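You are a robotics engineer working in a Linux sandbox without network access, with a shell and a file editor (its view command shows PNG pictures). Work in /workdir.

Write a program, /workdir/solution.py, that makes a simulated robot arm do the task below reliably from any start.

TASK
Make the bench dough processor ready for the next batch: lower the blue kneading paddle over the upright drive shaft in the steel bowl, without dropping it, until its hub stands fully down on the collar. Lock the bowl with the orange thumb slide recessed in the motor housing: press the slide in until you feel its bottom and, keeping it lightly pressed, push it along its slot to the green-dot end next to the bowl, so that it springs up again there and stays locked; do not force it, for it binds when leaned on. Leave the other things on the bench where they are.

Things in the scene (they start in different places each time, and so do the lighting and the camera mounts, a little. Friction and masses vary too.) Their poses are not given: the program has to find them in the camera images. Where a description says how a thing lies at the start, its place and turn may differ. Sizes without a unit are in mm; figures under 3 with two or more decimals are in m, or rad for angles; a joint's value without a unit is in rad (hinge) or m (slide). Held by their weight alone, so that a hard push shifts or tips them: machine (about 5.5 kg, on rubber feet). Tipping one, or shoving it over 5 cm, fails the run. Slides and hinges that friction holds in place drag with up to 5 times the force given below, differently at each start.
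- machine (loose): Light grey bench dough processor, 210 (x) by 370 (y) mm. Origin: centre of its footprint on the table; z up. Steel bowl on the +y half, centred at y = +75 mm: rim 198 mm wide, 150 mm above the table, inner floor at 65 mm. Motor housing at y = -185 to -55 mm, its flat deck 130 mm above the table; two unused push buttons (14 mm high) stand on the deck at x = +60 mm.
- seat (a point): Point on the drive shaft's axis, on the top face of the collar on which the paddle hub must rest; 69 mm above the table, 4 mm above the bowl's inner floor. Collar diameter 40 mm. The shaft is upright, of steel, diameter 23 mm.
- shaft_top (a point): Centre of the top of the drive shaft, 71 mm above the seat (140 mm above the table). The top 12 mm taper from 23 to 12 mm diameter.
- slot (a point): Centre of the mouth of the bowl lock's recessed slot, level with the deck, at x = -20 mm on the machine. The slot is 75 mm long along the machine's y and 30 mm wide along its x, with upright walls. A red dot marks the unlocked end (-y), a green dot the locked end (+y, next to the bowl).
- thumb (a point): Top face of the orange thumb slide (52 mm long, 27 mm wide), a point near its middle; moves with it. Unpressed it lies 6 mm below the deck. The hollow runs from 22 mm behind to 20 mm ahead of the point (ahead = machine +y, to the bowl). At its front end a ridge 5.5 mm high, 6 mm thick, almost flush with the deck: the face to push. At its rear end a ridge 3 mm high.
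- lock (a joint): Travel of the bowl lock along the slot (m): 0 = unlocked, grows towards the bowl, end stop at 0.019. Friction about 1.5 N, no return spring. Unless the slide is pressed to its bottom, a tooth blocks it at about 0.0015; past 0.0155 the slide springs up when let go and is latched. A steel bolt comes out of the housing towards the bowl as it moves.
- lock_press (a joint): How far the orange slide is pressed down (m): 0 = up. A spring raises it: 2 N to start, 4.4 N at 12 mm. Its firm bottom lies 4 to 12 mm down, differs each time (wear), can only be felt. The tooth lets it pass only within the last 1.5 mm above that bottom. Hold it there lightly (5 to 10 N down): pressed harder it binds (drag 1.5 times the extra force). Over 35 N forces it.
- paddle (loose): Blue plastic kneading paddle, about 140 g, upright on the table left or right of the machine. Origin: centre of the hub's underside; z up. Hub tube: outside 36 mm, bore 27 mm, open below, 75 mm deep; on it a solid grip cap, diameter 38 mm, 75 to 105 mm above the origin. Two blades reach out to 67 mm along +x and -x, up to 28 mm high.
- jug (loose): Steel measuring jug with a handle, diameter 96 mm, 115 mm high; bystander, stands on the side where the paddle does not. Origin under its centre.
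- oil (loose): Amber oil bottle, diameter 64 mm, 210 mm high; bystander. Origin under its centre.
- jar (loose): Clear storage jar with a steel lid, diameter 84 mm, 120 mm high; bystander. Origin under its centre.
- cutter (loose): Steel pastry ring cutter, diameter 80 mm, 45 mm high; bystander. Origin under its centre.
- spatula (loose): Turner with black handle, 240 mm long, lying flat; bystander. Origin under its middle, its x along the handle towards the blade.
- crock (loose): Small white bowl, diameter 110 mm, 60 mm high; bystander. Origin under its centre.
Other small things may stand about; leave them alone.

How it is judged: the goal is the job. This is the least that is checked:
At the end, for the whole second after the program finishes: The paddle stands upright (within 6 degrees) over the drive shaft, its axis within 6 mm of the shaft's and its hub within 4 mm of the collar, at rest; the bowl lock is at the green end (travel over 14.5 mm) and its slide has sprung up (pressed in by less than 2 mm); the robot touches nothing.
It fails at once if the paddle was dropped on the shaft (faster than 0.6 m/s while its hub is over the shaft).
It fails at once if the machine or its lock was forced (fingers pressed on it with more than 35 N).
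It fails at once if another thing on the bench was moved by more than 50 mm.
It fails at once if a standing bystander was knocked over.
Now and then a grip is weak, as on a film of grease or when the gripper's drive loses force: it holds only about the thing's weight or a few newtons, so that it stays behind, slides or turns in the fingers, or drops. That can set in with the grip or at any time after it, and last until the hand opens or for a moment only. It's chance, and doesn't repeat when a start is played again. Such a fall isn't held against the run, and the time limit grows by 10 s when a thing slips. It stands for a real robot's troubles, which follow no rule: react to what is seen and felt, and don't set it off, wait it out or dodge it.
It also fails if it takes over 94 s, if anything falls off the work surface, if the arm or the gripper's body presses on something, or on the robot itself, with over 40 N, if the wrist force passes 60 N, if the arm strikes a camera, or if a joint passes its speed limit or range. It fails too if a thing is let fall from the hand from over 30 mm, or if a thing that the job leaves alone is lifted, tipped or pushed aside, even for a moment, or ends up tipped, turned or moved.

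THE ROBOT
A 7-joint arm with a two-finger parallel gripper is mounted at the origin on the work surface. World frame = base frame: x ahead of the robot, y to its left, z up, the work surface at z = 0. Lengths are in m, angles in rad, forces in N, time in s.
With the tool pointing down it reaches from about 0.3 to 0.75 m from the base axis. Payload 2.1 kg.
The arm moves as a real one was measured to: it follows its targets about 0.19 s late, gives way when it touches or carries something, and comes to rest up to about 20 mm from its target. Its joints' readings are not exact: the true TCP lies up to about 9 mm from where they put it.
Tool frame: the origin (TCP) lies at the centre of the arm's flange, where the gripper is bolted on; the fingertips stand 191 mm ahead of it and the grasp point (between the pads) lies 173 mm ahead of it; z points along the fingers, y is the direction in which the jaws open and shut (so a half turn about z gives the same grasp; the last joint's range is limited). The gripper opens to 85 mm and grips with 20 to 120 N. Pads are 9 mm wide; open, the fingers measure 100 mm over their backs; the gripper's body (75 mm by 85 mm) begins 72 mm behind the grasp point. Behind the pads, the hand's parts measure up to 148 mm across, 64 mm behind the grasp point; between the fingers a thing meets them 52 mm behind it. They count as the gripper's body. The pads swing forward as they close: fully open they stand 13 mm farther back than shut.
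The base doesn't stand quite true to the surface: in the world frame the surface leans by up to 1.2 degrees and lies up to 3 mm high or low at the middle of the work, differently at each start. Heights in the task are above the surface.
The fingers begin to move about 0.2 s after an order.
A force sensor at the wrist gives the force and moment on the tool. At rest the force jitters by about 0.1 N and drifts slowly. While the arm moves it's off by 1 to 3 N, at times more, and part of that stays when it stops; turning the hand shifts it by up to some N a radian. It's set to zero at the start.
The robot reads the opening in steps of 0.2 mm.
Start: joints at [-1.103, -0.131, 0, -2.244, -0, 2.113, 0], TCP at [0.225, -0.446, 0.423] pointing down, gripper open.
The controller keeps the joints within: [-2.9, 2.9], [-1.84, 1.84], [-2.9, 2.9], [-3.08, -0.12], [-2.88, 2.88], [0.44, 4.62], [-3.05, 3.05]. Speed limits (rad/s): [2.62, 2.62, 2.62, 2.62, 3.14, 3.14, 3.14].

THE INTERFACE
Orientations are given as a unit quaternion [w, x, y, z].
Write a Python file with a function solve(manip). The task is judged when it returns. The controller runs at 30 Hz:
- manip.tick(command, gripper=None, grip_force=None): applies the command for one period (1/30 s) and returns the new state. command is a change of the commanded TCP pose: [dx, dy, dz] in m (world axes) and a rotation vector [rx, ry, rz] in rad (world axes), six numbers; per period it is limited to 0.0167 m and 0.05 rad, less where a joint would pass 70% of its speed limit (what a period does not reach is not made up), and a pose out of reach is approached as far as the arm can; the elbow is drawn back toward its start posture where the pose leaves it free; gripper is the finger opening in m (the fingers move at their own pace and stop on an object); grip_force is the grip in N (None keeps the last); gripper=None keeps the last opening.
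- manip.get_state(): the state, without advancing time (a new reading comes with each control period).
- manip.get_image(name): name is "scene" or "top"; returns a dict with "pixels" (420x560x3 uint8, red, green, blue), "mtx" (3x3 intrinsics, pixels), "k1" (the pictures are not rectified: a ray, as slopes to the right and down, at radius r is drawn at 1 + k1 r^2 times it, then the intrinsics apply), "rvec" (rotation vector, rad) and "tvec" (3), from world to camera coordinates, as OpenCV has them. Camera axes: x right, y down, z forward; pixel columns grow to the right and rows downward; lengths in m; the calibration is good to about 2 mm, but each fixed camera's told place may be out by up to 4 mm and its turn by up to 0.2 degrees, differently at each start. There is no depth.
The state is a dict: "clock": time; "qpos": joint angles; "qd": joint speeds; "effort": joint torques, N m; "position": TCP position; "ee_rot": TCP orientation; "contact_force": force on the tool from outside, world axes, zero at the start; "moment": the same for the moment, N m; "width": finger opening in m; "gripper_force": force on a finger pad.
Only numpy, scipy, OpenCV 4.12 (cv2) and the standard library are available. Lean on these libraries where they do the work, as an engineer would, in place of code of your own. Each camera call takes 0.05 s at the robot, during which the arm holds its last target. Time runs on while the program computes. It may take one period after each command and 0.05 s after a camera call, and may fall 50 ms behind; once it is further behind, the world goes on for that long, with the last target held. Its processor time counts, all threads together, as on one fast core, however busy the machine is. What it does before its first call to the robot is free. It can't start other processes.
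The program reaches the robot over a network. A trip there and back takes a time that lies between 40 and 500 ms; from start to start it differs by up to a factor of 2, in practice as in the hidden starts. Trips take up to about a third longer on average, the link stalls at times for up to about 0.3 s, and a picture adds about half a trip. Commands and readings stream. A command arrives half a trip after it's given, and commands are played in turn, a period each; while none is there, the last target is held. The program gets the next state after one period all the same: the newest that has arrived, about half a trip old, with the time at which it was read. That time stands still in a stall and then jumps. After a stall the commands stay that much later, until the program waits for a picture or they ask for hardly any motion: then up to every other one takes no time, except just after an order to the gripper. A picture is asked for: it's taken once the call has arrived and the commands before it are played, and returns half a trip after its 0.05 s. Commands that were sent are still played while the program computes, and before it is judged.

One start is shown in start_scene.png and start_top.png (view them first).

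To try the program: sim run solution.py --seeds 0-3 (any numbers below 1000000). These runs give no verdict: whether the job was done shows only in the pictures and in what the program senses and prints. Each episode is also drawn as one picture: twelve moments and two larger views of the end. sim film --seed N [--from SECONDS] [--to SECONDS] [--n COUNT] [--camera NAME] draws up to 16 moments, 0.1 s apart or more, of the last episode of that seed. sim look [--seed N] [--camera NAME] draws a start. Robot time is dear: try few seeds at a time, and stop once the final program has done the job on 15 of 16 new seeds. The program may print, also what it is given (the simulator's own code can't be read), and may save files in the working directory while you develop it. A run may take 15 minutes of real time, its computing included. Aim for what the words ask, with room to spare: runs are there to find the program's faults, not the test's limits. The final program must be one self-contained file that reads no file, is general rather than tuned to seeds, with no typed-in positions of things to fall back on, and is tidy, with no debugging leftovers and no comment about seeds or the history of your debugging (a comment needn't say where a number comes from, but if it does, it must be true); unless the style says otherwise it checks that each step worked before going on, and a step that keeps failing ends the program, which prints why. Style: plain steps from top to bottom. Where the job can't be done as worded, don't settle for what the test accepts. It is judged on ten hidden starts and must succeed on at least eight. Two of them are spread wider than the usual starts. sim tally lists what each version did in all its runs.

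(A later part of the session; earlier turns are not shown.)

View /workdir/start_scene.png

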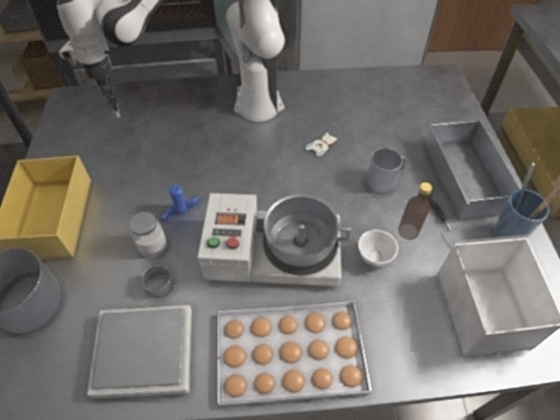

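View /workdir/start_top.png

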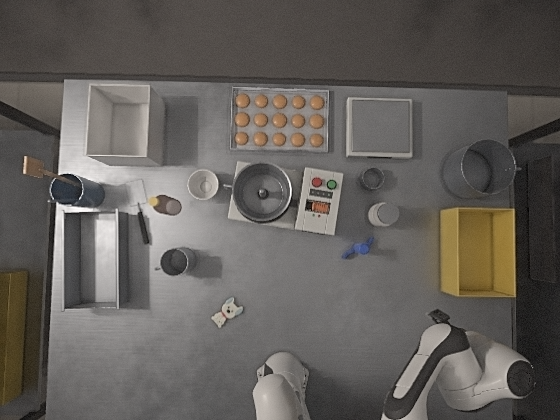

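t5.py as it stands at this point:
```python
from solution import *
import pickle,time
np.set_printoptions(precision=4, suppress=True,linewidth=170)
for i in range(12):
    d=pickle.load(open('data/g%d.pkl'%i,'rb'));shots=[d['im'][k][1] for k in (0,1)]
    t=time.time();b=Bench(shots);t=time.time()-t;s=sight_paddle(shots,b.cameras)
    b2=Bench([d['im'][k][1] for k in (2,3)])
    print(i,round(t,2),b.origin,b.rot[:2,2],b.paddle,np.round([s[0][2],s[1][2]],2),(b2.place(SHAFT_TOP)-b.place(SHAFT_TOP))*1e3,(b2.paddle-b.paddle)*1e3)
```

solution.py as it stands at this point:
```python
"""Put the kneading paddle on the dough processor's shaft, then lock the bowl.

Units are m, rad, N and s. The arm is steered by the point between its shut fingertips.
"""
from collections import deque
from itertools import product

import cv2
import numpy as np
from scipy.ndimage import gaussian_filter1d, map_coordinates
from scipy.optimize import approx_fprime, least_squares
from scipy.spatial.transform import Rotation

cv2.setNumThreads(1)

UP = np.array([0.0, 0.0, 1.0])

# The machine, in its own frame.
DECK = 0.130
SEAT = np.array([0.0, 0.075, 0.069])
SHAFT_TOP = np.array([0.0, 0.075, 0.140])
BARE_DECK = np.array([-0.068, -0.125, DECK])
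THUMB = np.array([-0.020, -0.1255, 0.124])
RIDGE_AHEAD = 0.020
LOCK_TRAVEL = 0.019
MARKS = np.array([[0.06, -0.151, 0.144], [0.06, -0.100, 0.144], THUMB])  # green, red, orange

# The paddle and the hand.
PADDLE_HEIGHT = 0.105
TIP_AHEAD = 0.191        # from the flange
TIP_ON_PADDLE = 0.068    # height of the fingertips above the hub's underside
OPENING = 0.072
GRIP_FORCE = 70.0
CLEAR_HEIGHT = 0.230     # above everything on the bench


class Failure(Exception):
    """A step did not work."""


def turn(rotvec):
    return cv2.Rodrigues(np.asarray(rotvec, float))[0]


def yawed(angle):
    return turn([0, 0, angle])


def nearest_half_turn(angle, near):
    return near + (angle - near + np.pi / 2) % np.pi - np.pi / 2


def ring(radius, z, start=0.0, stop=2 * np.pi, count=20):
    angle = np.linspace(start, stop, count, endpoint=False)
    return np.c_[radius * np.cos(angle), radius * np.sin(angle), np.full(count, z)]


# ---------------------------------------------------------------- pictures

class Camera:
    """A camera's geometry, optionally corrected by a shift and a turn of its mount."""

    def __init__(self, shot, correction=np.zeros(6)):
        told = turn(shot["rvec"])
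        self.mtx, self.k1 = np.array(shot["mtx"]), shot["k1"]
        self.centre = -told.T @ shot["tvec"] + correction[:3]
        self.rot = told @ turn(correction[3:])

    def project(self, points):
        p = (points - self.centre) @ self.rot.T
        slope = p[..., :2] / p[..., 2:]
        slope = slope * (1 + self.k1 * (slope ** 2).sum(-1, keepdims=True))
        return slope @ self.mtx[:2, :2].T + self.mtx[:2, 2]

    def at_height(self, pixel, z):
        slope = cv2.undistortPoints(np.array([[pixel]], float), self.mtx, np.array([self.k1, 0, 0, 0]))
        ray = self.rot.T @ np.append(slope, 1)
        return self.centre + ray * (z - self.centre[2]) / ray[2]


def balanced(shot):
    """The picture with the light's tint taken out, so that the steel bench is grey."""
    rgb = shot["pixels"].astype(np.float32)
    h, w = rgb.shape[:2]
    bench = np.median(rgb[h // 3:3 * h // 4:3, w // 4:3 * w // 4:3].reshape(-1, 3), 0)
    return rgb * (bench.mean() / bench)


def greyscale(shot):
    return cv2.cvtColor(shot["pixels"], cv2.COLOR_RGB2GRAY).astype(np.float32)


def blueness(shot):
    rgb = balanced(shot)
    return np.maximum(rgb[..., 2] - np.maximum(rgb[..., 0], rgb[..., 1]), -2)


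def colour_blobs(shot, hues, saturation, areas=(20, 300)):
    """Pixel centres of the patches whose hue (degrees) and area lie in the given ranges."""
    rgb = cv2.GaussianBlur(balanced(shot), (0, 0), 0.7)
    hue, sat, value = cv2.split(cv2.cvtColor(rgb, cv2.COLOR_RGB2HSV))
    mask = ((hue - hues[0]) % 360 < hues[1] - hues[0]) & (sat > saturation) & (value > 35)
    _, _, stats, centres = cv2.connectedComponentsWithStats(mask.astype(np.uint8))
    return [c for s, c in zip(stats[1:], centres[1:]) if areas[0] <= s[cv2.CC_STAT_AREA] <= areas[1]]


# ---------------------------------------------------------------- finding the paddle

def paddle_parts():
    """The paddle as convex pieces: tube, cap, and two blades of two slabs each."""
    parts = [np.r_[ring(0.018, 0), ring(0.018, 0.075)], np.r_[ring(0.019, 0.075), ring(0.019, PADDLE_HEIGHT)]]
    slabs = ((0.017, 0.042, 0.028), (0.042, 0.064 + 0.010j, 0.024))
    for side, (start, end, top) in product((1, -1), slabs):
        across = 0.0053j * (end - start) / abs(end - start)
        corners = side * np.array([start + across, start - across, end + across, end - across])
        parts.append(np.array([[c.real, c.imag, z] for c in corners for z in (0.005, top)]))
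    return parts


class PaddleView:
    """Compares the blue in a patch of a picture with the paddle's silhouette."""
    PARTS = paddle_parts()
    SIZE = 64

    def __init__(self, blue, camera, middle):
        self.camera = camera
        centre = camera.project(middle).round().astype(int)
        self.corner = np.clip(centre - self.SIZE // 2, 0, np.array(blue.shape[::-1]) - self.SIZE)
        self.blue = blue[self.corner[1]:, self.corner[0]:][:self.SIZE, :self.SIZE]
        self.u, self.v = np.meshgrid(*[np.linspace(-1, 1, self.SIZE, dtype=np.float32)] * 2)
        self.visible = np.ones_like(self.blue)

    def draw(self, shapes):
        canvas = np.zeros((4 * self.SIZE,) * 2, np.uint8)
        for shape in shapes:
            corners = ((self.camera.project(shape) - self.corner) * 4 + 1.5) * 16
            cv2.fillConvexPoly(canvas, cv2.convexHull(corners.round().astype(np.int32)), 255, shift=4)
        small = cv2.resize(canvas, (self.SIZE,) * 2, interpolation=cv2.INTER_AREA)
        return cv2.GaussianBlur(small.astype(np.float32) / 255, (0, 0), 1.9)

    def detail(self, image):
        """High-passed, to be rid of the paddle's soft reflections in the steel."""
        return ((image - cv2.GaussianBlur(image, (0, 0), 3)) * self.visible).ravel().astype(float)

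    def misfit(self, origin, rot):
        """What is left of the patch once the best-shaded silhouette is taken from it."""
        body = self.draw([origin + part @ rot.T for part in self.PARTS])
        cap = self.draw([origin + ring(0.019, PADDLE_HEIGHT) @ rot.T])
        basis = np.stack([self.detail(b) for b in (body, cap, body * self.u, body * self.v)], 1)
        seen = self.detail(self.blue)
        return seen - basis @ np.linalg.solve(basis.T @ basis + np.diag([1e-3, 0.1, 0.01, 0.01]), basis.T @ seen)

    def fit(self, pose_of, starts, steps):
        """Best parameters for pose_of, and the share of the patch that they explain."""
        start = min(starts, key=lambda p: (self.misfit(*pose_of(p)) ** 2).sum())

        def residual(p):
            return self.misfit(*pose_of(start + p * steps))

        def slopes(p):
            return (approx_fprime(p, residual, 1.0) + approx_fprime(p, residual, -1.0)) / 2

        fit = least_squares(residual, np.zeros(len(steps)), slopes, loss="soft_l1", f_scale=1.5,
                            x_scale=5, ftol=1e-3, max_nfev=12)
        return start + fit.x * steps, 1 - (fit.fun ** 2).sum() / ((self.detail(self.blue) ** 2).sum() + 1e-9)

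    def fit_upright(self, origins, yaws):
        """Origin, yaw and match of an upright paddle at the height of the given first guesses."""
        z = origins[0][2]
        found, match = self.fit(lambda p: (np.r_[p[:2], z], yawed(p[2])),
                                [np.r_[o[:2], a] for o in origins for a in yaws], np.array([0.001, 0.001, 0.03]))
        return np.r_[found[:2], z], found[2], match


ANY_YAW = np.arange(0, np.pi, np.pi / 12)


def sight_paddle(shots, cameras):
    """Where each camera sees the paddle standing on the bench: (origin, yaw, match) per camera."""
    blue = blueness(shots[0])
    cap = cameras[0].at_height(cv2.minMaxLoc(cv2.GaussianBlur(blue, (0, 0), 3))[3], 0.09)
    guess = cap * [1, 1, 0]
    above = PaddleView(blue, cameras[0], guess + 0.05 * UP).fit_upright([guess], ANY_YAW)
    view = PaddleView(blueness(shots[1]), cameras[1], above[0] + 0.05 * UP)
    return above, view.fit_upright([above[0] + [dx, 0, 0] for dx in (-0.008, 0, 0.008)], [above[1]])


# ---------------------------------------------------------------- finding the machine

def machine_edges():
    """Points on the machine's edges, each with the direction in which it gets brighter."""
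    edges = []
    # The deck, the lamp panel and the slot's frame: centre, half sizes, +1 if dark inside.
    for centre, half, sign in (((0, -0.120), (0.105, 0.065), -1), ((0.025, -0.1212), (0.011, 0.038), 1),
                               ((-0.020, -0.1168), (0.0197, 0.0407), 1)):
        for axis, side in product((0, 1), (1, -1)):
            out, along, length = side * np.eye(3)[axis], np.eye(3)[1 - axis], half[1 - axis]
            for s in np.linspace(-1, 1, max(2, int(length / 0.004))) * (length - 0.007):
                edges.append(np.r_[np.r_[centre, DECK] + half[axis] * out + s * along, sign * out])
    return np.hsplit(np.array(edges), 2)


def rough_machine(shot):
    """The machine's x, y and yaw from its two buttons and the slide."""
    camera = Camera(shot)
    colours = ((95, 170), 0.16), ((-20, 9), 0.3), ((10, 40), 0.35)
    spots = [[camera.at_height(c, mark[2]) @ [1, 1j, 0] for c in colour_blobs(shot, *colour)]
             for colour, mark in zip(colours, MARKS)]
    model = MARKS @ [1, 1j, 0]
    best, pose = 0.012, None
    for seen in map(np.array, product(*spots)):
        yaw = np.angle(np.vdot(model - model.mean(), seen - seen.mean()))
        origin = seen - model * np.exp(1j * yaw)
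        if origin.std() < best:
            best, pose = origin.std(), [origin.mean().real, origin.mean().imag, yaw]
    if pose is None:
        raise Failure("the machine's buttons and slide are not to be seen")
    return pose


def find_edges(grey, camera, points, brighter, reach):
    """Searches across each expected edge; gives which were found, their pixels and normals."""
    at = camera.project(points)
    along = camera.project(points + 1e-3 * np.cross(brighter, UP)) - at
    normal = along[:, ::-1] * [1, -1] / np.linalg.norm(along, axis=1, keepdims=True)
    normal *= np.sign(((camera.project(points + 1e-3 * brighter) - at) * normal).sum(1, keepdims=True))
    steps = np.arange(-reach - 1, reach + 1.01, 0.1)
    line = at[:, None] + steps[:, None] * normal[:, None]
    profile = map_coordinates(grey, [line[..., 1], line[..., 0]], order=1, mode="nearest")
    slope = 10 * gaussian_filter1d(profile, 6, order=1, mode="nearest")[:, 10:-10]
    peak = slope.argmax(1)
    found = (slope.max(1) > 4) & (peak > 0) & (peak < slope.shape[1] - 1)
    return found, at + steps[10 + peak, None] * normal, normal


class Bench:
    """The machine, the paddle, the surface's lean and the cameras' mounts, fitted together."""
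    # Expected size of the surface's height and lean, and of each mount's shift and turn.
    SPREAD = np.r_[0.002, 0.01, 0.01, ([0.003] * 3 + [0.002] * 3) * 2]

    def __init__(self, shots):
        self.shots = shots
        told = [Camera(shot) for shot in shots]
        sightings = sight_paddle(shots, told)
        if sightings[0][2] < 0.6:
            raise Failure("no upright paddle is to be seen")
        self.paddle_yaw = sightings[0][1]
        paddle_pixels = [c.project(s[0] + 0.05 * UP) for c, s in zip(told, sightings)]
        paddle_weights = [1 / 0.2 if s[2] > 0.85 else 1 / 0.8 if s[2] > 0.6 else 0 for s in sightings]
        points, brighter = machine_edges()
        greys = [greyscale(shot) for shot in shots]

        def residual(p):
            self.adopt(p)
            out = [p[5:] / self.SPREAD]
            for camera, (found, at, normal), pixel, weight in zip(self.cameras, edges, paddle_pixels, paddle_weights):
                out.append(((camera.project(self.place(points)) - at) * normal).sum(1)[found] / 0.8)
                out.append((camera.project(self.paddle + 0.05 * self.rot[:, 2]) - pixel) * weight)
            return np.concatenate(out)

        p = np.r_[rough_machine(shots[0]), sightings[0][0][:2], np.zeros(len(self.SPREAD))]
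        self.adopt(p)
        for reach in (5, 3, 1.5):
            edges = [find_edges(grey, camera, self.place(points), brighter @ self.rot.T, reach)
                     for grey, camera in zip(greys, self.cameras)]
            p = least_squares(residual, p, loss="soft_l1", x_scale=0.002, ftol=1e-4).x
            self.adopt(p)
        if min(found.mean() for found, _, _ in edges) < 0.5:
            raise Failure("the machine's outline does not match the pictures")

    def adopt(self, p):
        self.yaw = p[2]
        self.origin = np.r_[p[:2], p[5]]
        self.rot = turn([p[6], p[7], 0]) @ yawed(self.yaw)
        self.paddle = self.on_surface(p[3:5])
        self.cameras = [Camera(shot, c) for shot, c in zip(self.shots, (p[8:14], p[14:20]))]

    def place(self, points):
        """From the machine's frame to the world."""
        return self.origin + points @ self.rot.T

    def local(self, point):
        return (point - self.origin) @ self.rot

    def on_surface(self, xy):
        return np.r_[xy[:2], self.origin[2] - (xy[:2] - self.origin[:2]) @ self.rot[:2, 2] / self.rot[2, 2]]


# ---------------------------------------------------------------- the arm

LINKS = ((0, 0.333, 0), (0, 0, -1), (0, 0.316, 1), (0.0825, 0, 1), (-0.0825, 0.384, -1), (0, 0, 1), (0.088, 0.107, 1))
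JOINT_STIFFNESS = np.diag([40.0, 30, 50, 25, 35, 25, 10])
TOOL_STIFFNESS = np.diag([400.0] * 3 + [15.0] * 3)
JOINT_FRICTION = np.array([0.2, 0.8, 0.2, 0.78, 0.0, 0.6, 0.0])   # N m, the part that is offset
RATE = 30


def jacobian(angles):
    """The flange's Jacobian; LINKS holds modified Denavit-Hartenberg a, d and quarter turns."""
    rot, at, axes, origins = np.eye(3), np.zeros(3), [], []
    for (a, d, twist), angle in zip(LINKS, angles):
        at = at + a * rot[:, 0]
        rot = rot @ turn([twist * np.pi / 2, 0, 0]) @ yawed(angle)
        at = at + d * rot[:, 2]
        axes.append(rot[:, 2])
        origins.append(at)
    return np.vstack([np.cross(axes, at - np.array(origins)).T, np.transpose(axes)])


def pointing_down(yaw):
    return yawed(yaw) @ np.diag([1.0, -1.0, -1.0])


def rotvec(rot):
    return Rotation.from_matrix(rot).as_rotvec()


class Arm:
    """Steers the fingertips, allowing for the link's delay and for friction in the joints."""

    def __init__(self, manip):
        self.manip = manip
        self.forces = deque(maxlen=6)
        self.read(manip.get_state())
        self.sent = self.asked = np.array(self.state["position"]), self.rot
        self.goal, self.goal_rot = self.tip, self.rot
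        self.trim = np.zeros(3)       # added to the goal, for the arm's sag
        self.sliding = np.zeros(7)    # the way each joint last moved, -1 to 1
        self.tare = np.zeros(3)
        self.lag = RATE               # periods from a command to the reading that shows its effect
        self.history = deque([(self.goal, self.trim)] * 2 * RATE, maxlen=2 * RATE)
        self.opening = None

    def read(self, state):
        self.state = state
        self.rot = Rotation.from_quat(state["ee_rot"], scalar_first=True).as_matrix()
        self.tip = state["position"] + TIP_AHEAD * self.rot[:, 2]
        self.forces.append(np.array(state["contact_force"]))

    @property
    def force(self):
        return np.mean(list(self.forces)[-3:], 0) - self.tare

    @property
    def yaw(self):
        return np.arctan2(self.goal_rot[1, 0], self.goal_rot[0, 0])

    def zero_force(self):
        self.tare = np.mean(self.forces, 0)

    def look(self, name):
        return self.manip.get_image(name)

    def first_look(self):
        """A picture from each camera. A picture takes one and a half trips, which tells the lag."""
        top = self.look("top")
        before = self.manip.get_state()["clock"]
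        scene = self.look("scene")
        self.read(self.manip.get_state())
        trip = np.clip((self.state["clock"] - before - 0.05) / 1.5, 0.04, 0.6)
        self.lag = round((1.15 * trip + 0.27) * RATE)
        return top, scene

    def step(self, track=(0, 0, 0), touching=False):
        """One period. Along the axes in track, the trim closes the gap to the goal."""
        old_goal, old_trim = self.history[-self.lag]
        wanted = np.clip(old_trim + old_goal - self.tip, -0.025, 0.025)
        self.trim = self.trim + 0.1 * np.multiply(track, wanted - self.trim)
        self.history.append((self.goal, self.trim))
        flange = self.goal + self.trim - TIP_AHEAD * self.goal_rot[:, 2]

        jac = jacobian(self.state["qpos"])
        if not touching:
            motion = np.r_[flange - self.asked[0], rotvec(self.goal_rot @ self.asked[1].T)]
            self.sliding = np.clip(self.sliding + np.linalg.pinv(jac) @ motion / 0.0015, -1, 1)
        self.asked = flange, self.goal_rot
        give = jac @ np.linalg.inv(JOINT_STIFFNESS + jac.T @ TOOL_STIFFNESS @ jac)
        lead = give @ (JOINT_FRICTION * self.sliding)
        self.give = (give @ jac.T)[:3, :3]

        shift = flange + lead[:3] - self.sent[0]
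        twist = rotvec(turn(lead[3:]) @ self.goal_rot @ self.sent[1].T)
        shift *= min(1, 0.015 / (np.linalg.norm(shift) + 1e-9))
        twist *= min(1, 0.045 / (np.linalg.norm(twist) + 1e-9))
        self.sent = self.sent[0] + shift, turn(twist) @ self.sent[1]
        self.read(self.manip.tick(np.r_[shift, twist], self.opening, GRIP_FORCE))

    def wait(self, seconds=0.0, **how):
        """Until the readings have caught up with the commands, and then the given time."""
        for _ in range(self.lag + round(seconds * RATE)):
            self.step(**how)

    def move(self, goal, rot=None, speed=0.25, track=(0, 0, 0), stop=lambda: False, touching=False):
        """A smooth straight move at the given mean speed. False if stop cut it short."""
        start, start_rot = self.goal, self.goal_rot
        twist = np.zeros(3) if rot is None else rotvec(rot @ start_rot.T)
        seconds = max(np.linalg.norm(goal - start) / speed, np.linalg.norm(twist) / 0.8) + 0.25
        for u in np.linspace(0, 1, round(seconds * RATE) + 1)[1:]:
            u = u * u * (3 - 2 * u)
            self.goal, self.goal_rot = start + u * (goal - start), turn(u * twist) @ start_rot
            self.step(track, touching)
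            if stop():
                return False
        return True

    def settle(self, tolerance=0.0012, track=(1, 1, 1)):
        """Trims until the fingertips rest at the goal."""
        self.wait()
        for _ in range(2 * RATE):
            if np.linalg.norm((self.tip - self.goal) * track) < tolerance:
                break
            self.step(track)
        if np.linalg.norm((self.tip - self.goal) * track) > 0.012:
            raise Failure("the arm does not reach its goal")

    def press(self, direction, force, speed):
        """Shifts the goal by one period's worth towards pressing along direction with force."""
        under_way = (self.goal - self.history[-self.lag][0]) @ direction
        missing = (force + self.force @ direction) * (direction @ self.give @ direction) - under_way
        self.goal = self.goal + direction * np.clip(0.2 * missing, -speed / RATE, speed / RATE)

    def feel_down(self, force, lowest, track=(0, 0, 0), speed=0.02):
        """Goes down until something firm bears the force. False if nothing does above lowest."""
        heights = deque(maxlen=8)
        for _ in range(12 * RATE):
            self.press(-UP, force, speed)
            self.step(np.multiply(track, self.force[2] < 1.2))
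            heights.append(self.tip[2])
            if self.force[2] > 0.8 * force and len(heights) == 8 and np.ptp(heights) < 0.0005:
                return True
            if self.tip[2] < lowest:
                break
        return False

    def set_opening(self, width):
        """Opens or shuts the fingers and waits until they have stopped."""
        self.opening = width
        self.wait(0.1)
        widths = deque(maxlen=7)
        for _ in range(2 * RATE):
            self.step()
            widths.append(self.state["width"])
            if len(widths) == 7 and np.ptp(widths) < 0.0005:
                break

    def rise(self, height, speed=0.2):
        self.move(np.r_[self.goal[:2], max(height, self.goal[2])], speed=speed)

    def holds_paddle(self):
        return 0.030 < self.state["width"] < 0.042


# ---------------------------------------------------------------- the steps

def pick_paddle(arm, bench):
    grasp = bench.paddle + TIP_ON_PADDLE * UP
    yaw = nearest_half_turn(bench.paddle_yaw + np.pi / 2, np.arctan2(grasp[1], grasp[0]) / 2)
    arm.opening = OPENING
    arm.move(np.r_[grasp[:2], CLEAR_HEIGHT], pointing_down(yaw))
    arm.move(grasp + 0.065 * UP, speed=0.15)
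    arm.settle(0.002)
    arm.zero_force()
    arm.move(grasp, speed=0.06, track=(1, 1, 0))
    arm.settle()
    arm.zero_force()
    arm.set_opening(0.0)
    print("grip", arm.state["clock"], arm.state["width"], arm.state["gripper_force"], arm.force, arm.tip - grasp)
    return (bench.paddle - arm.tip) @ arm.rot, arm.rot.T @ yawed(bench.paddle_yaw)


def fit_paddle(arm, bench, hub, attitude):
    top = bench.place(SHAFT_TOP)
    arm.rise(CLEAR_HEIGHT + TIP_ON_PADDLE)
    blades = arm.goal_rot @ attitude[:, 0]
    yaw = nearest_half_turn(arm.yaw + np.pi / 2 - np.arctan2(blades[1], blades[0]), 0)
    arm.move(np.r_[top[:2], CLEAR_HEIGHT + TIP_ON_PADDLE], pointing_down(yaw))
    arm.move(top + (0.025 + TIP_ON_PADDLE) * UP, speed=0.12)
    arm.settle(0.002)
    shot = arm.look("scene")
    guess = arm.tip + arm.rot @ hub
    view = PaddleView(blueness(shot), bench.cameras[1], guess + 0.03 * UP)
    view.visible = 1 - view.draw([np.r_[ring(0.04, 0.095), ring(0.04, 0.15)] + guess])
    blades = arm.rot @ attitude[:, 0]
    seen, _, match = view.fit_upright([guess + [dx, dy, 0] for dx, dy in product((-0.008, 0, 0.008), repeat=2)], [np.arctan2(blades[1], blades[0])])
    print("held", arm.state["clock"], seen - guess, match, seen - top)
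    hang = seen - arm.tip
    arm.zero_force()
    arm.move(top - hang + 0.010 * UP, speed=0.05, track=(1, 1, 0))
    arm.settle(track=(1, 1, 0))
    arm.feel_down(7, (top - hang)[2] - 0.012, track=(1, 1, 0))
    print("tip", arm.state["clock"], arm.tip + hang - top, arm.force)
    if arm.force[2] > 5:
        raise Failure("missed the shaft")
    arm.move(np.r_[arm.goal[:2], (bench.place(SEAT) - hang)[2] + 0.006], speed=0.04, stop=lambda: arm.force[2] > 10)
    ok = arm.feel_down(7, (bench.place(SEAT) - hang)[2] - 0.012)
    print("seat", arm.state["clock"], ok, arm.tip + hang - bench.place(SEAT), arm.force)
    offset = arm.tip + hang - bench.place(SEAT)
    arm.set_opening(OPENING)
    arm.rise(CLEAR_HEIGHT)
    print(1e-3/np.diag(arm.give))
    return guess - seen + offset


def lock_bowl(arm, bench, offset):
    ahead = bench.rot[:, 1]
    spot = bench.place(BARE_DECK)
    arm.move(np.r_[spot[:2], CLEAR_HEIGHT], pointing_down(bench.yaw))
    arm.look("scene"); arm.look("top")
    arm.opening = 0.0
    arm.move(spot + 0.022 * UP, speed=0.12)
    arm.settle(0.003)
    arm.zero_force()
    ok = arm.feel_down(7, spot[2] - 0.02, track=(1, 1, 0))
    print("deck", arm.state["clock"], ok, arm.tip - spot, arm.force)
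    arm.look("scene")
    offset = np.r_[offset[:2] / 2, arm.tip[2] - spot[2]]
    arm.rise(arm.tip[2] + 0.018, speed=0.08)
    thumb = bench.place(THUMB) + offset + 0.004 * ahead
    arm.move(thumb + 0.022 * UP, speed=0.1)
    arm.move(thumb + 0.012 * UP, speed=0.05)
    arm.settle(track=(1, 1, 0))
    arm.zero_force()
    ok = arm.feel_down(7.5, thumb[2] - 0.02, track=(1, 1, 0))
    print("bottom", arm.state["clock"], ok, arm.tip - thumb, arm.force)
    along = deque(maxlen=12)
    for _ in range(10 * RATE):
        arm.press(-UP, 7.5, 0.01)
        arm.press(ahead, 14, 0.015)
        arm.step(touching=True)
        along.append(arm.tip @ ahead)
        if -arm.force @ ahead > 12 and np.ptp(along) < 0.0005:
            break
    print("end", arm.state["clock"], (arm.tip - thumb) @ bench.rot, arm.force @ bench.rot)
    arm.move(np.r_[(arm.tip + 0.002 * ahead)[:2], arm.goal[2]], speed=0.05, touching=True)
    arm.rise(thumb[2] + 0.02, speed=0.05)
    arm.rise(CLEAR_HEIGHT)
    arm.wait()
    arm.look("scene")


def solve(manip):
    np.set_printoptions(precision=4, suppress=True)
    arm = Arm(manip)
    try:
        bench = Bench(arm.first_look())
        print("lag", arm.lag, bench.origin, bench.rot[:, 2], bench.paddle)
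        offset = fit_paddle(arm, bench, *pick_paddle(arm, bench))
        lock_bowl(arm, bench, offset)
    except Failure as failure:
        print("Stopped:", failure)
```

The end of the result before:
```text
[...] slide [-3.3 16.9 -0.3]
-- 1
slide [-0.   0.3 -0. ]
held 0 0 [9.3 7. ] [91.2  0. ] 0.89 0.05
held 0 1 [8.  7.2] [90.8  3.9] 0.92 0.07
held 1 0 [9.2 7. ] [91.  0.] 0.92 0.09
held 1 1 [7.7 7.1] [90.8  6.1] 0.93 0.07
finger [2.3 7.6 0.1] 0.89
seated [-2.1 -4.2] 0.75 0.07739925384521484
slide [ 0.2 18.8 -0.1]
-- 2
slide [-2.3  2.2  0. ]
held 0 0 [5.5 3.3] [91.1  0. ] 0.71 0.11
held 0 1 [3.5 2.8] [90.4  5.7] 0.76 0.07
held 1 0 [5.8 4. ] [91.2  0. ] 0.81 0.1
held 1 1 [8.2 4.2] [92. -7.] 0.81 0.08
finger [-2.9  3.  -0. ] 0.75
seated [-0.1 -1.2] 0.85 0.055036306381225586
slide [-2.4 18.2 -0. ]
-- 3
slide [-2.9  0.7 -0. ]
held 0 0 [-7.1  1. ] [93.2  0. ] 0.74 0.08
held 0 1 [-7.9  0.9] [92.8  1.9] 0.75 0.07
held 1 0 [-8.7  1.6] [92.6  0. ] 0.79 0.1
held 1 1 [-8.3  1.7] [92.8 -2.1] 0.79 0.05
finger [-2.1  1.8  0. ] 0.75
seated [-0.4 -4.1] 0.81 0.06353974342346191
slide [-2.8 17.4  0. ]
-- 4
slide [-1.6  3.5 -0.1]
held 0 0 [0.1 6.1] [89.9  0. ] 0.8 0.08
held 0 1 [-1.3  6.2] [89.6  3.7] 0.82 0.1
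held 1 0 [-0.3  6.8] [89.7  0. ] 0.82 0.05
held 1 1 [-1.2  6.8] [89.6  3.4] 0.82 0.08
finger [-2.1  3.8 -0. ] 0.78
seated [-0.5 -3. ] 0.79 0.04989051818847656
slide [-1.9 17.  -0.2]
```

```bash
cd /workdir; cat > t9.py <<'E'
from solution import *
import pickle,time
np.set_printoptions(precision=1, suppress=True,linewidth=170)
out=[]
for n in range(5):
    L,I=pickle.load(open('data/r%d.pkl'%n,'rb'));b=Bench([I[0][2],I[1][2]]);row=[]
    for k,im in ((0,I[0][2]),(1,I[1][2]),(1,I[-1][2])):
        Y,X=np.meshgrid(np.arange(-.045,.065,.00025),np.arange(-.03,.03,.00025));uv=b.cameras[k].project(b.place(THUMB+np.stack([X,Y,X*0],-1))).astype(np.float32)
        x=cv2.remap(balanced(im),uv,None,cv2.INTER_CUBIC);o=(x[...,0]-x[...,2])[80:150].mean(0);w=Y[0][o>o.max()/2];print(n,k,w[0]*1e3+26,w[-1]*1e3-26,o.max())
        for v in (-26,26,-7,45):x[:30,int((v+45)*4)]=[0,0,255]
        row.append(x)
    out.append(np.hstack(row))
cv2.imwrite('w.png',np.clip(np.vstack(out),0,255)[...,::-1])
E
python3 t9.py
```

View /workdir/w.png

```text
0 0 -0.7499999999999822 1.000000000000064 73.593796
0 1 -1.2499999999999822 3.7500000000000675 69.559204
0 1 16.500000000000036 19.250000000000085 70.50258
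1 0 -0.24999999999998224 1.7500000000000675 82.82501
1 1 -0.24999999999998224 2.2500000000000675 87.95234
1 1 18.750000000000036 20.500000000000085 83.715645
2 0 -1.7499999999999822 1.000000000000064 69.346275
2 1 -0.9999999999999822 2.7500000000000675 85.43722
2 1 17.500000000000036 19.750000000000085 86.6992
3 0 -1.7499999999999822 0.25000000000006395 74.630424
3 1 -1.7499999999999822 2.5000000000000675 71.63766
3 1 17.000000000000036 20.250000000000085 71.71867
4 0 -0.9999999999999822 1.000000000000064 79.85479
4 1 -0.9999999999999822 3.5000000000000675 86.030655
4 1 17.250000000000036 19.250000000000085 86.54554
[ WARN:0@4.774] global loadsave.cpp:1063 imwrite_ Unsupported depth image for selected encoder is fallbacked to CV_8U.
```

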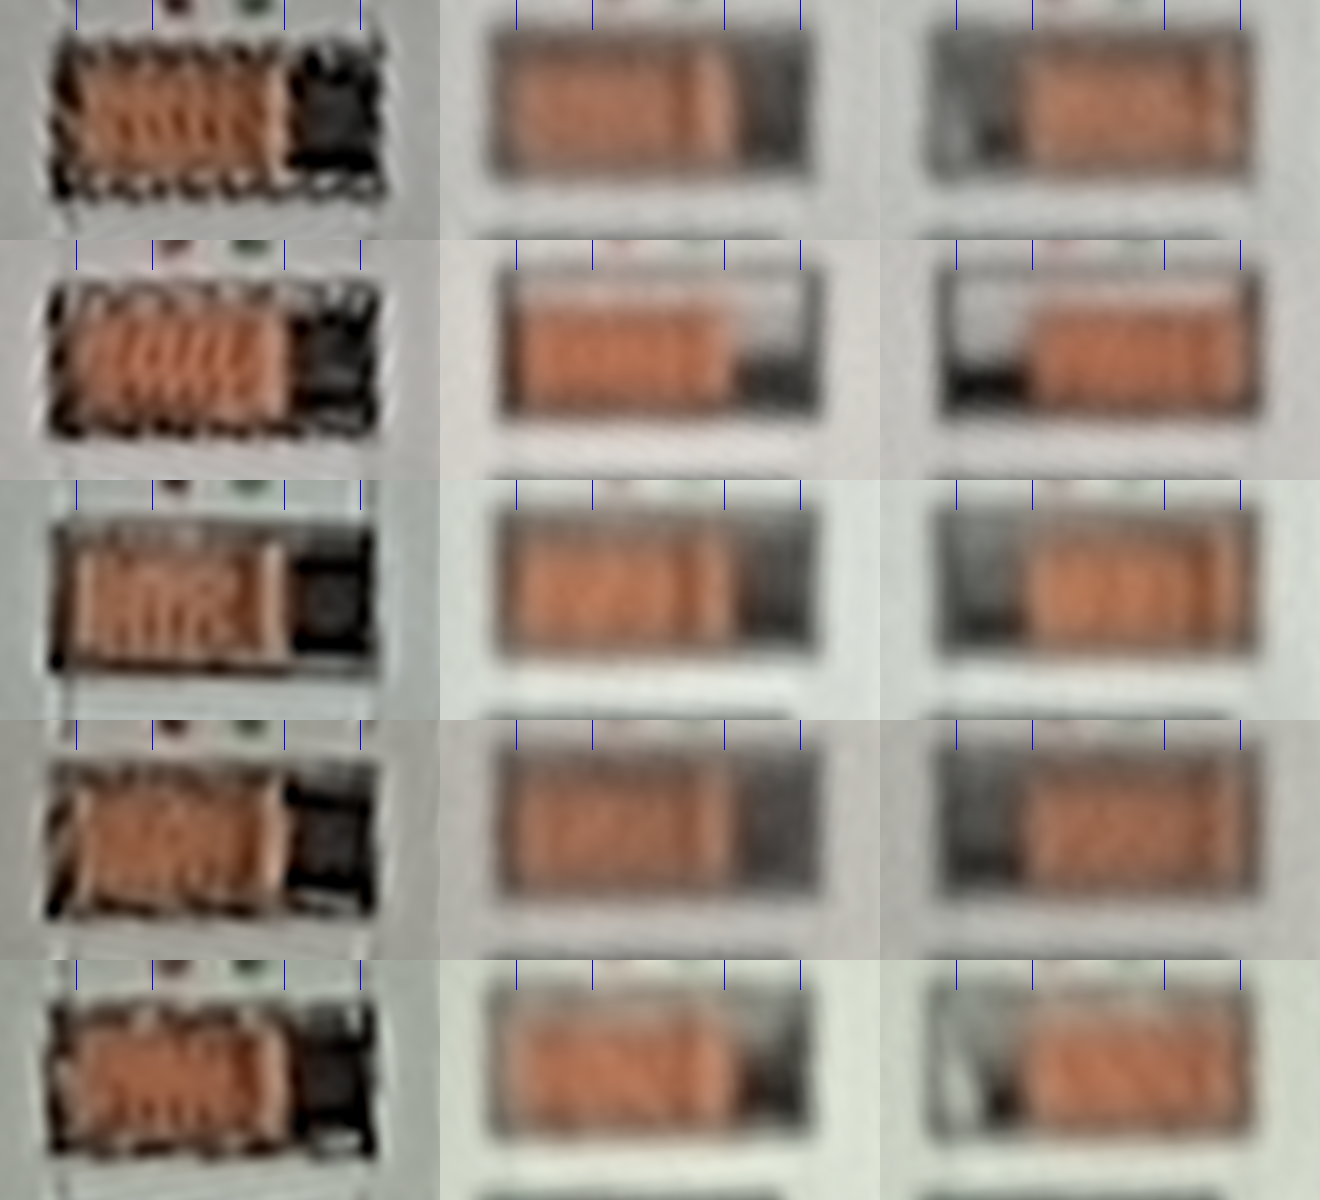

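```bash
cd /workdir; python3 - <<'E'
s=open('solution.py').read()
def rep(a,b):
    global s
    assert s.count(a)==1,a
    s=s.replace(a,b)
rep('''BARE_DECK = np.array([-0.068, -0.125, DECK])''','''BOWL_FLOOR = 0.065
BARE_DECK = np.array([-0.067, -0.125, DECK])''')
rep('''RIDGE_AHEAD = 0.020
LOCK_TRAVEL = 0.019
''','''LATCHED = 0.016          # travel of the lock
''')
rep("TIP_ON_PADDLE = 0.068 ","TIP_ON_PADDLE = 0.064 ")
rep("GRIP_FORCE = 70.0","GRIP_FORCE = 60.0")
rep("CLEAR_HEIGHT = 0.230     # above everything on the bench","""CLEAR_HEIGHT = 0.240     # above everything on the bench

TOUCH_FORCE = 7.0
PRESS_FORCE = 7.5        # holds the slide at its bottom without binding it
PUSH_FORCE = 14.0        # above the slide's greatest drag
TRIES = 3
XY = (1, 1, 0)""")
rep('''    """A step did not work."""
''','''    """The job cannot go on."""


class Retry(Exception):
    """A step did not work, but can be tried again."""
''')
rep('''            raise Failure("no upright paddle is to be seen")''','''            raise Failure("no upright paddle is to be seen")''')
# paddle sighting on any support
a=s.index("def sight_paddle");b=s.index("# ---------------------------------------------------------------- finding the machine")
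s=s[:a]+'''def sight_paddle(shots, cameras, support=lambda point: point * XY):
    """Where each camera sees the paddle standing: (origin, yaw, match) per camera."""
    blue = blueness(shots[0])
    bluest = cv2.minMaxLoc(cv2.GaussianBlur(blue, (0, 0), 3))[3]
    guess = support(cameras[0].at_height(bluest, 0.09))
    guess = support(cameras[0].at_height(bluest, guess[2] + 0.09))
    above = PaddleView(blue, cameras[0], guess + 0.05 * UP).fit_upright([guess], ANY_YAW)
    view = PaddleView(blueness(shots[1]), cameras[1], above[0] + 0.05 * UP)
    return above, view.fit_upright([above[0] + [dx, 0, 0] for dx in (-0.008, 0, 0.008)], [above[1]])


'''+s[b:]
rep('''        if min(found.mean() for found, _, _ in edges) < 0.5:
            raise Failure("the machine's outline does not match the pictures")
''','''        if min(found.mean() for found, _, _ in edges) < 0.5:
            raise Failure("the machine's outline does not match the pictures")
        self.bottles = [self.cameras[0].at_height(c, 0.21) for c in colour_blobs(shots[0], (40, 70), 0.35)]
''')
a=s.index("\n\n# ---------------------------------------------------------------- the arm")
s=s[:a]+'''
    def support(self, point):
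        """The point under the given one on which a thing would stand: bench, deck or bowl floor."""
        x, y, _ = self.local(point)
        if np.hypot(x, y - SEAT[1]) < 0.095:
            return self.on_surface(point) + BOWL_FLOOR * UP
        return self.on_surface(point) + DECK * UP * (abs(x) < 0.105 and -0.185 < y < -0.055)

    def room_at(self, point):
        """Level distance from a point to the machine or the oil bottle, whichever is nearer."""
        to_machine = np.linalg.norm(np.maximum(abs(self.local(point)[:2]) - [0.105, 0.185], 0))
        return min([to_machine] + [np.linalg.norm((point - b)[:2]) - 0.032 for b in self.bottles])


# ---------------------------------------------------------------- checks by the scene camera

def sight_held_paddle(bench, shot, middle, attitude):
    """Middle of the gripped part (at the height guessed for it) and the paddle's lean about world y."""
    def pose_of(p):
        rot = turn([0, p[2], 0]) @ yawed(p[3]) @ attitude
        return middle + [p[0], p[1], 0] - GRIPPED_AT * rot[:, 2], rot

    view = PaddleView(blueness(shot), bench.cameras[1], middle - 0.05 * UP)
    starts = [np.array([x, y, lean, 0]) for x, y, lean in
              product(np.arange(-0.016, 0.033, 0.008), (-0.008, 0, 0.008), (-0.3, 0, 0.3))]
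    found, match = view.fit(pose_of, starts, np.array([0.001, 0.001, 0.015, 0.03]))
    print("held", found, match)
    if match < 0.5:
        raise Failure("the paddle is not to be seen in the hand")
    return middle + [found[0], found[1], 0], pose_of(found)[1]


def paddle_is_seated(bench, shot):
    view = PaddleView(blueness(shot), bench.cameras[1], bench.place(SEAT) + 0.05 * UP)
    (aside, above, _), match = view.fit(lambda p: (bench.place(SEAT + [0, p[0], p[1]]), bench.rot @ yawed(p[2])),
                                        [np.array([0, z, a]) for z in (0, 0.012) for a in ANY_YAW],
                                        np.array([0.001, 0.001, 0.03]))
    print("seated", aside, above, match)
    return match > 0.5 and abs(aside) < 0.006 and -0.010 < above < 0.005


def sight_fingertips(bench, shot, near):
    """Where the shut fingertips rest on the deck. They show as three dark upright strips."""
    def grid(margin):
        return np.meshgrid(np.arange(-18 - margin, 19 + margin), np.arange(-10 - margin, 31 + margin))

    def bandpass(image):
        return cv2.GaussianBlur(image, (0, 0), 2) - cv2.GaussianBlur(image, (0, 0), 7)

    camera = bench.cameras[1]
    y, z = grid(0)   # in mm, on an upright plane
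    strips = ((abs(y) <= 3) & (z >= 0)) | ((abs(abs(y) - 10) <= 2) & (z >= 22))
    y, z = grid(18)
    pixels = camera.project(near + 1e-3 * np.stack([0 * y, y, z], -1) @ bench.rot.T).astype(np.float32)
    light = cv2.remap(greyscale(shot) / (greyscale(bench.shots[1]) + 1), pixels, None, cv2.INTER_LINEAR)
    scores = cv2.matchTemplate(bandpass(-np.minimum(light, 1)), bandpass(strips.astype(np.float32)), cv2.TM_CCOEFF_NORMED)
    _, match, _, (col, row) = cv2.minMaxLoc(scores)
    print("fingers", match)
    if match < 0.5:
        return None
    front_edge = camera.at_height(pixels[row + 10, col + 18], near[2])
    return front_edge - 0.003 * bench.rot[:, 0]


def slide_shift(bench, shot):
    """How far the slide has gone along its slot, and how far it has sunk, since the first look."""
    def corner(picture):
        y, x = np.meshgrid(np.arange(-0.035, 0.055, 0.00025), np.arange(-0.025, 0.025, 0.00025))
        pixels = bench.cameras[1].project(bench.place(THUMB + np.stack([x, y, 0 * x], -1))).astype(np.float32)
        rgb = cv2.remap(balanced(picture), pixels, None, cv2.INTER_LINEAR)
        orange = rgb[..., 0] - rgb[..., 2]
        along, across = orange[abs(x[:, 0]) < 0.009].mean(0), orange[:, (y[0] > 0) & (y[0] < 0.016)].mean(1)
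        return np.array([y[0, np.argmax(along > along.max() / 2)], x[np.argmax(across > across.max() / 2), 0]])

    travel, nearer = corner(shot) - corner(bench.shots[1])
    ray = bench.local(bench.cameras[1].centre) - THUMB
    return travel, nearer * ray[2] / ray[0]
'''+s[a:]
rep('''OPENING = 0.072
''','''GRIPPED_AT = 0.087       # height of the middle of the gripped part above the hub's underside
OPENING = 0.072
''')
rep('''        self.goal, self.goal_rot = self.tip, self.rot
''','''        self.goal, self.goal_rot = self.home = self.tip, self.rot
''')
rep('''        return self.manip.get_image(name)
''','''        shot = self.manip.get_image(name)
        self.read(self.manip.get_state())
        return shot
''')
rep('''        before = self.manip.get_state()["clock"]
        scene = self.look("scene")
        self.read(self.manip.get_state())
''','''        before = self.state["clock"]
        scene = self.look("scene")
''')
rep('''    @property
    def yaw(self):
        return np.arctan2(self.goal_rot[1, 0], self.goal_rot[0, 0])

''','')
rep('''        flange = self.goal + self.trim - TIP_AHEAD * self.goal_rot[:, 2]
''','''        flange = within_reach(self.goal + self.trim - TIP_AHEAD * self.goal_rot[:, 2])
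''')
rep('''def pointing_down''','''def within_reach(flange):
    """Draws a downward flange in, so that the elbow stays a little bent."""
    farthest = 0.088 + np.sqrt(0.708 ** 2 - (flange[2] + 0.107 - 0.333) ** 2)
    return np.r_[flange[:2] * min(1, farthest / np.hypot(*flange[:2])), flange[2]]


def cylindrical(point):
    return np.array([np.hypot(*point[:2]), np.arctan2(point[1], point[0]), point[2]])


def pointing_down''')
a=s.index("    def move(self");b=s.index("    def press(self")
s=s[:a]+'''    def move(self, goal, rot=None, speed=0.3, stop=lambda: False, **how):
        """A smooth move at the given mean speed, on an arc about the base. False if stop cut it short."""
        start, start_rot = cylindrical(self.goal), self.goal_rot
        way = cylindrical(goal) - start
        twist = np.zeros(3) if rot is None else rotvec(rot @ start_rot.T)
        length = np.linalg.norm(way * [1, start[0] + way[0] / 2, 1])
        seconds = max(length / speed, np.linalg.norm(twist) / 0.8) + 0.25
        for u in np.linspace(0, 1, round(seconds * RATE) + 1)[1:]:
            u = u * u * (3 - 2 * u)
            radius, bearing, z = start + u * way
            self.goal = np.array([radius * np.cos(bearing), radius * np.sin(bearing), z])
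            self.goal_rot = turn(u * twist) @ start_rot
            self.step(**how)
            if stop():
                return False
        return True

    def settle(self, level=0.0012, height=np.inf):
        """Trims until the fingertips rest within the given distances of the goal."""
        self.wait()
        for _ in range(2 * RATE):
            error = self.tip - self.goal
            if np.hypot(*error[:2]) < level and abs(error[2]) < height:
                return
            self.step(track=(1, 1, np.isfinite(height)))
        if np.hypot(*error[:2]) > level + 0.006 or abs(error[2]) > height + 0.006:
            raise Retry("the arm does not reach its goal")

'''+s[b:]
rep("def feel_down(self, force, lowest, track=(0, 0, 0), speed=0.02):","def feel_down(self, force, lowest, track=(0, 0, 0)):")
rep("self.press(-UP, force, speed)","self.press(-UP, force, 0.02)")
a=s.index("    def holds_paddle")
s=s[:a]+'''    def empty(self):
        return self.state["width"] < 0.025


# ---------------------------------------------------------------- the steps

def grasp_yaw(bench, origin, blades):
    """Jaws along the blades, which keep that room free; turned a little if the hand needs more."""
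    def room(jaws):
        reach = 0.075 * yawed(jaws)[:, 0]
        return min(bench.room_at(origin + reach), bench.room_at(origin - reach), 0.025)

    jaws = max(blades + np.radians([0, 10, -10, 20, -20, 30, -30]), key=room)
    return nearest_half_turn(jaws + np.pi / 2, np.arctan2(origin[1], origin[0]) / 2)


def pick_paddle(arm, bench, origin, blades):
    """Grips the cap. Gives the gripped part's place and the paddle's attitude, in the hand's frame."""
    grasp = origin + TIP_ON_PADDLE * UP
    arm.opening = OPENING
    arm.move(np.r_[grasp[:2], max(CLEAR_HEIGHT, grasp[2] + 0.07)], pointing_down(grasp_yaw(bench, origin, blades)))
    arm.move(grasp + 0.07 * UP, speed=0.15)
    arm.settle(0.003)
    arm.zero_force()
    arm.move(grasp + 0.002 * UP, speed=0.06, track=XY, stop=lambda: arm.force[2] > 5)
    arm.settle(0.0015, 0.003)
    if arm.force[2] > 5:
        raise Retry("the fingers landed on something")
    arm.set_opening(0.0)
    print("grip", arm.state["clock"], arm.state["width"], arm.state["gripper_force"], arm.force, arm.tip - grasp)
    if not 0.031 < arm.state["width"] < 0.041 or arm.state["gripper_force"] < GRIP_FORCE / 2:
        arm.set_opening(OPENING)
        raise Retry("the grip on the cap is not sound")
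    return np.array([0, 0, arm.tip[2] - origin[2] - GRIPPED_AT]), arm.rot.T @ yawed(blades)


def carry(arm, goal, rot=None, speed=0.25):
    if not arm.move(goal, rot, speed, stop=arm.empty):
        raise Retry("the paddle slipped out of the hand")


def aim_paddle(arm, bench, middle, attitude, grip_width):
    """Looks at the held paddle, sets it upright if it has turned, and gives its hub's offset from the fingertips."""
    guess = arm.tip + arm.rot @ middle
    seen, rot = sight_held_paddle(bench, arm.look("scene"), guess, arm.rot @ attitude)
    # One view can't tell nearer from lower. If the paddle has moved in the fingers, it is lower.
    if grip_width and (abs(seen[0] - guess[0]) > 0.013 or abs(arm.state["width"] - grip_width) > 0.0005):
        ray = seen - bench.cameras[1].centre
        seen = seen + ray * (guess[0] - seen[0]) / ray[0]
    hang = seen - GRIPPED_AT * rot[:, 2] - arm.tip
    lean = np.arctan2(rot[0, 2], rot[2, 2])
    if abs(lean) > np.radians(9):
        back = turn([0, -lean, 0])
        carry(arm, arm.goal + hang - back @ hang, back @ arm.goal_rot)
        hang = back @ hang
    return hang


def lower_paddle(arm, bench, middle, attitude):
    """Takes the gripped paddle over the shaft, lowers it on to the collar and lets go."""
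    top, seat = bench.place(SHAFT_TOP), bench.place(SEAT)
    grip_width = arm.state["width"]
    carry(arm, np.r_[arm.goal[:2], CLEAR_HEIGHT + TIP_ON_PADDLE], speed=0.18)
    carry(arm, np.r_[top[:2], CLEAR_HEIGHT + TIP_ON_PADDLE], pointing_down(0))
    for _ in range(TRIES):
        carry(arm, np.r_[arm.goal[:2], top[2] + 0.05 + TIP_ON_PADDLE], speed=0.12)
        arm.wait()
        if arm.empty():
            raise Retry("the paddle slipped out of the hand")
        hang = aim_paddle(arm, bench, middle, attitude, grip_width)
        carry(arm, top - hang + 0.014 * UP, speed=0.06)
        arm.settle()
        arm.zero_force()
        if arm.feel_down(TOUCH_FORCE, (top - hang)[2] - 0.014, track=XY) and not arm.empty():
            print("The hub landed on the shaft's top; aiming again.")
            middle, grip_width = np.array([0, 0, arm.tip[2] - top[2] - GRIPPED_AT]), None
            continue
        print("tip", arm.state["clock"], arm.tip + hang - top, arm.force, hang)
        arm.move(np.r_[arm.goal[:2], (seat - hang)[2] + 0.006], speed=0.04, stop=lambda: arm.force[2] > 8 or arm.empty())
        if not arm.empty():
            arm.feel_down(TOUCH_FORCE, (seat - hang)[2] - 0.010)
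        print("seat", arm.state["clock"], arm.tip + hang - seat, arm.force)
        if arm.empty():
            raise Retry("the paddle slipped out of the hand")
        if paddle_is_seated(bench, arm.look("scene")):
            arm.set_opening(OPENING)
            return
        print("The hub is not down on the collar; aiming again.")
    raise Failure("the paddle does not go on to the shaft")


def find_paddle_again(arm, bench):
    arm.move(np.r_[arm.home[0][:2], CLEAR_HEIGHT], arm.home[1], speed=0.4)
    arm.wait()
    above, aslant = sight_paddle([arm.look("top"), arm.look("scene")], bench.cameras, bench.support)
    print("again", above, aslant)
    if above[2] < 0.75 or aslant[2] < 0.55 or np.linalg.norm(above[0] - aslant[0]) > 0.012:
        raise Failure("the paddle no longer stands upright where it can be gripped")
    return above[:2]


def mount_paddle(arm, bench):
    origin, blades = bench.paddle, bench.paddle_yaw
    for attempt in range(TRIES):
        if attempt:
            origin, blades = find_paddle_again(arm, bench)
        try:
            lower_paddle(arm, bench, *pick_paddle(arm, bench, origin, blades))
        except Retry as reason:
            print(f"Paddle: {reason}.")
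            if arm.opening == 0 and not arm.empty():
                raise Failure(reason)
        arm.rise(CLEAR_HEIGHT)
        if paddle_is_seated(bench, arm.look("scene")):
            return
    raise Failure("the paddle could not be put on the shaft")


def calibrate_on_deck(arm, bench):
    """Touches the bare deck. Gives what to add to a seen place to get the arm's reading of it."""
    spot = bench.place(BARE_DECK)
    arm.move(np.r_[spot[:2], CLEAR_HEIGHT], pointing_down(bench.yaw))
    arm.opening = 0.0
    arm.move(spot + 0.024 * UP, speed=0.12)
    arm.settle(0.003)
    arm.zero_force()
    if not arm.feel_down(TOUCH_FORCE, spot[2] - 0.02, track=XY):
        raise Retry("the deck was not felt")
    shot = arm.look("scene")
    seen = sight_fingertips(bench, shot, np.r_[arm.tip[:2], spot[2]])
    if seen is None:
        raise Retry("the fingertips were not seen on the deck")
    print("deck", arm.state["clock"], arm.tip - seen, arm.force)
    return arm.tip - seen


def work_slide(arm, bench, thumb):
    """Presses the slide to its bottom, pushes it to its end stop and lets it go."""
    ahead = bench.rot[:, 1]
    arm.rise(thumb[2] + 0.022, speed=0.08)
    arm.move(thumb + 0.022 * UP, speed=0.1)
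    arm.move(thumb + 0.014 * UP, speed=0.05)
    arm.settle(0.0015)
    arm.zero_force()
    if not arm.feel_down(PRESS_FORCE, thumb[2] - 0.02, track=XY):
        raise Retry("the slide's bottom was not felt")
    print("bottom", arm.state["clock"], arm.tip - thumb, arm.force)
    if arm.tip[2] > thumb[2] + 0.002:
        raise Retry("the fingertips missed the slot")

    progress = deque(maxlen=12)
    for _ in range(10 * RATE):
        arm.press(-UP, PRESS_FORCE, 0.01)
        arm.press(ahead, PUSH_FORCE, 0.018)
        arm.step(touching=True)
        progress.append((arm.tip - thumb) @ ahead)
        at_stop = -arm.force @ ahead > 0.85 * PUSH_FORCE and np.ptp(progress) < 0.0005
        if at_stop or progress[-1] > 0.045:
            break
    print("end", arm.state["clock"], (arm.tip - thumb) @ bench.rot, arm.force @ bench.rot)

    # Ease off the push first, so that the fingers leave the ridge freely.
    arm.move(np.r_[(arm.tip + 0.002 * ahead)[:2], arm.goal[2]], speed=0.05, touching=True)
    arm.rise(thumb[2] + 0.02, speed=0.05)


def lock_bowl(arm, bench):
    travel = 0.0
    for _ in range(TRIES):
        try:
            offset = calibrate_on_deck(arm, bench)
            work_slide(arm, bench, bench.place(THUMB + [0, travel + 0.005, 0]) + offset)
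        except Retry as reason:
            print(f"Lock: {reason}.")
        arm.rise(CLEAR_HEIGHT)
        arm.wait()
        travel, sunk = slide_shift(bench, arm.look("scene"))
        print(f"The slide has gone {1000 * travel:.1f} mm.", sunk)
        if travel > LATCHED and sunk < 0.003:
            return
    raise Failure("the bowl lock does not latch")


def solve(manip):
    np.set_printoptions(precision=4, suppress=True)
    arm = Arm(manip)
    try:
        bench = Bench(arm.first_look())
        print("lag", arm.lag, bench.origin, bench.rot[:, 2], bench.paddle)
        mount_paddle(arm, bench)
        lock_bowl(arm, bench)
        print("Done: the paddle is seated and the bowl is locked.")
    except Failure as reason:
        print(f"Stopped: {reason}.")
'''
rep("Middle of the gripped part (at the height guessed for it) and the paddle's lean about world y.","The middle of the gripped part, at the height guessed for it, and the paddle's attitude.")
open('solution.py','w').write(s)
E
cat > t10.py <<'E'
from solution import *
import pickle
np.set_printoptions(precision=3, suppress=True,linewidth=170)
for i in range(12):
    d=pickle.load(open('data/g%d.pkl'%i,'rb'));b=Bench([d['im'][k][1] for k in (0,1)])
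    y=grasp_yaw(b,b.paddle,b.paddle_yaw);r=.067*yawed(b.paddle_yaw)[:,0]
    print(i,np.array(b.bottles),np.degrees(nearest_half_turn(y-b.paddle_yaw-np.pi/2,0)).round(),round(min(b.room_at(b.paddle+r),b.room_at(b.paddle-r)),3),slide_shift(b,d['im'][3][1]),paddle_is_seated(b,d['im'][3][1]))
for n in range(5):
    L,I=pickle.load(open('data/r%d.pkl'%n,'rb'));b=Bench([I[0][2],I[1][2]]);print(slide_shift(b,I[-1][2]),paddle_is_seated(b,I[-1][2]),paddle_is_seated(b,I[2][2]))
E
python3 t10.py
```

```text
seated 0.005340874394114701 -0.004528728931621139 0.012416352716012047
0 [[0.612 0.378 0.21 ]] 0.0 0.199 (np.float64(0.0), np.float64(0.0)) False
seated -0.011176997212532104 0.015049576376125688 0.06990937462617586
1 [[0.598 0.366 0.21 ]] 0.0 0.061 (np.float64(0.0), np.float64(-0.00039802542751470174)) False
seated -0.0018612473988676795 -0.009747908370957308 0.00859654146840838
2 [[0.635 0.384 0.21 ]] 0.0 0.047 (np.float64(0.0), np.float64(0.0)) False
seated 0.00213154905598192 0.014225233834913833 0.012701180733237227
3 [[0.646 0.396 0.21 ]] 0.0 0.321 (np.float64(0.0002500000000000002), np.float64(0.00032299207059162914)) False
seated 0.0022581628921881443 -0.004445416224214308 0.007200220252011724
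4 [[0.587 0.433 0.21 ]] 0.0 0.18 (np.float64(0.0), np.float64(0.0)) False
seated 0.00514746256325385 0.015166642627741223 0.011727935296833136
5 [[0.584 0.432 0.21 ]] 0.0 0.124 (np.float64(0.0), np.float64(0.0)) False
seated 0.0011182095976039726 -0.001007402014781314 0.033737360121306015
6 [[0.653 0.393 0.21 ]] 0.0 0.131 (np.float64(0.0), np.float64(0.0)) False
seated -0.004944099184504182 -0.004507633596757719 0.0069134830816048876
7 [[0.609 0.407 0.21 ]] 0.0 0.062 (np.float64(0.0), np.float64(0.0)) False
seated -0.0057898271982341366 0.02088297521066672 0.013502791568651529
8 [[0.588 0.301 0.21 ]] 0.0 0.145 (np.float64(0.0002500000000000002), np.float64(0.000330723087749526)) False
seated 0.0032126733174068427 -0.014840313549330304 0.02336290907112948
9 [] 0.0 0.207 (np.float64(0.0002500000000000002), np.float64(0.0)) False
seated -0.00045113923848002016 -0.004863353411267533 0.014400602996923695
10 [[0.59  0.435 0.21 ]] 0.0 0.038 (np.float64(0.0), np.float64(0.0)) False
seated -0.005914519679584053 -0.006153965959314235 0.007200929235598674
11 [] -0.0 0.119 (np.float64(0.0), np.float64(0.0)) False
seated -0.0012782377958548803 -0.0014585709318897374 0.8240230300741539
seated 0.005478831382798631 0.009537641739757569 0.006914723046622662
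(np.float64(0.017750000000000016), np.float64(0.0006625273988178079)) True False
seated -0.002025004188374663 -0.004405077151005912 0.745509165266137
seated 0.005295784825616563 0.019632637023274897 0.1256540686372819
(np.float64(0.018750000000000017), np.float64(0.0)) True False
seated -8.677160816510324e-05 -0.0009243626754561038 0.842419762611435
seated 0.004381919060220986 0.023572309728854417 0.1046101272294171
(np.float64(0.018500000000000016), np.float64(-0.00032603740522872796)) True False
seated -0.0003136588049854147 -0.003307811492291446 0.7762972193634525
seated 0.005795121320350227 -0.00025033804676159277 0.08488137139058438
(np.float64(0.018750000000000017), np.float64(0.000661446175499052)) True False
seated -0.000490523988784168 -0.0031097226894989077 0.787906911199036
seated 0.0159378679348799 0.0020967733612698106 0.08615754532694131
(np.float64(0.018250000000000016), np.float64(0.0)) True False
```

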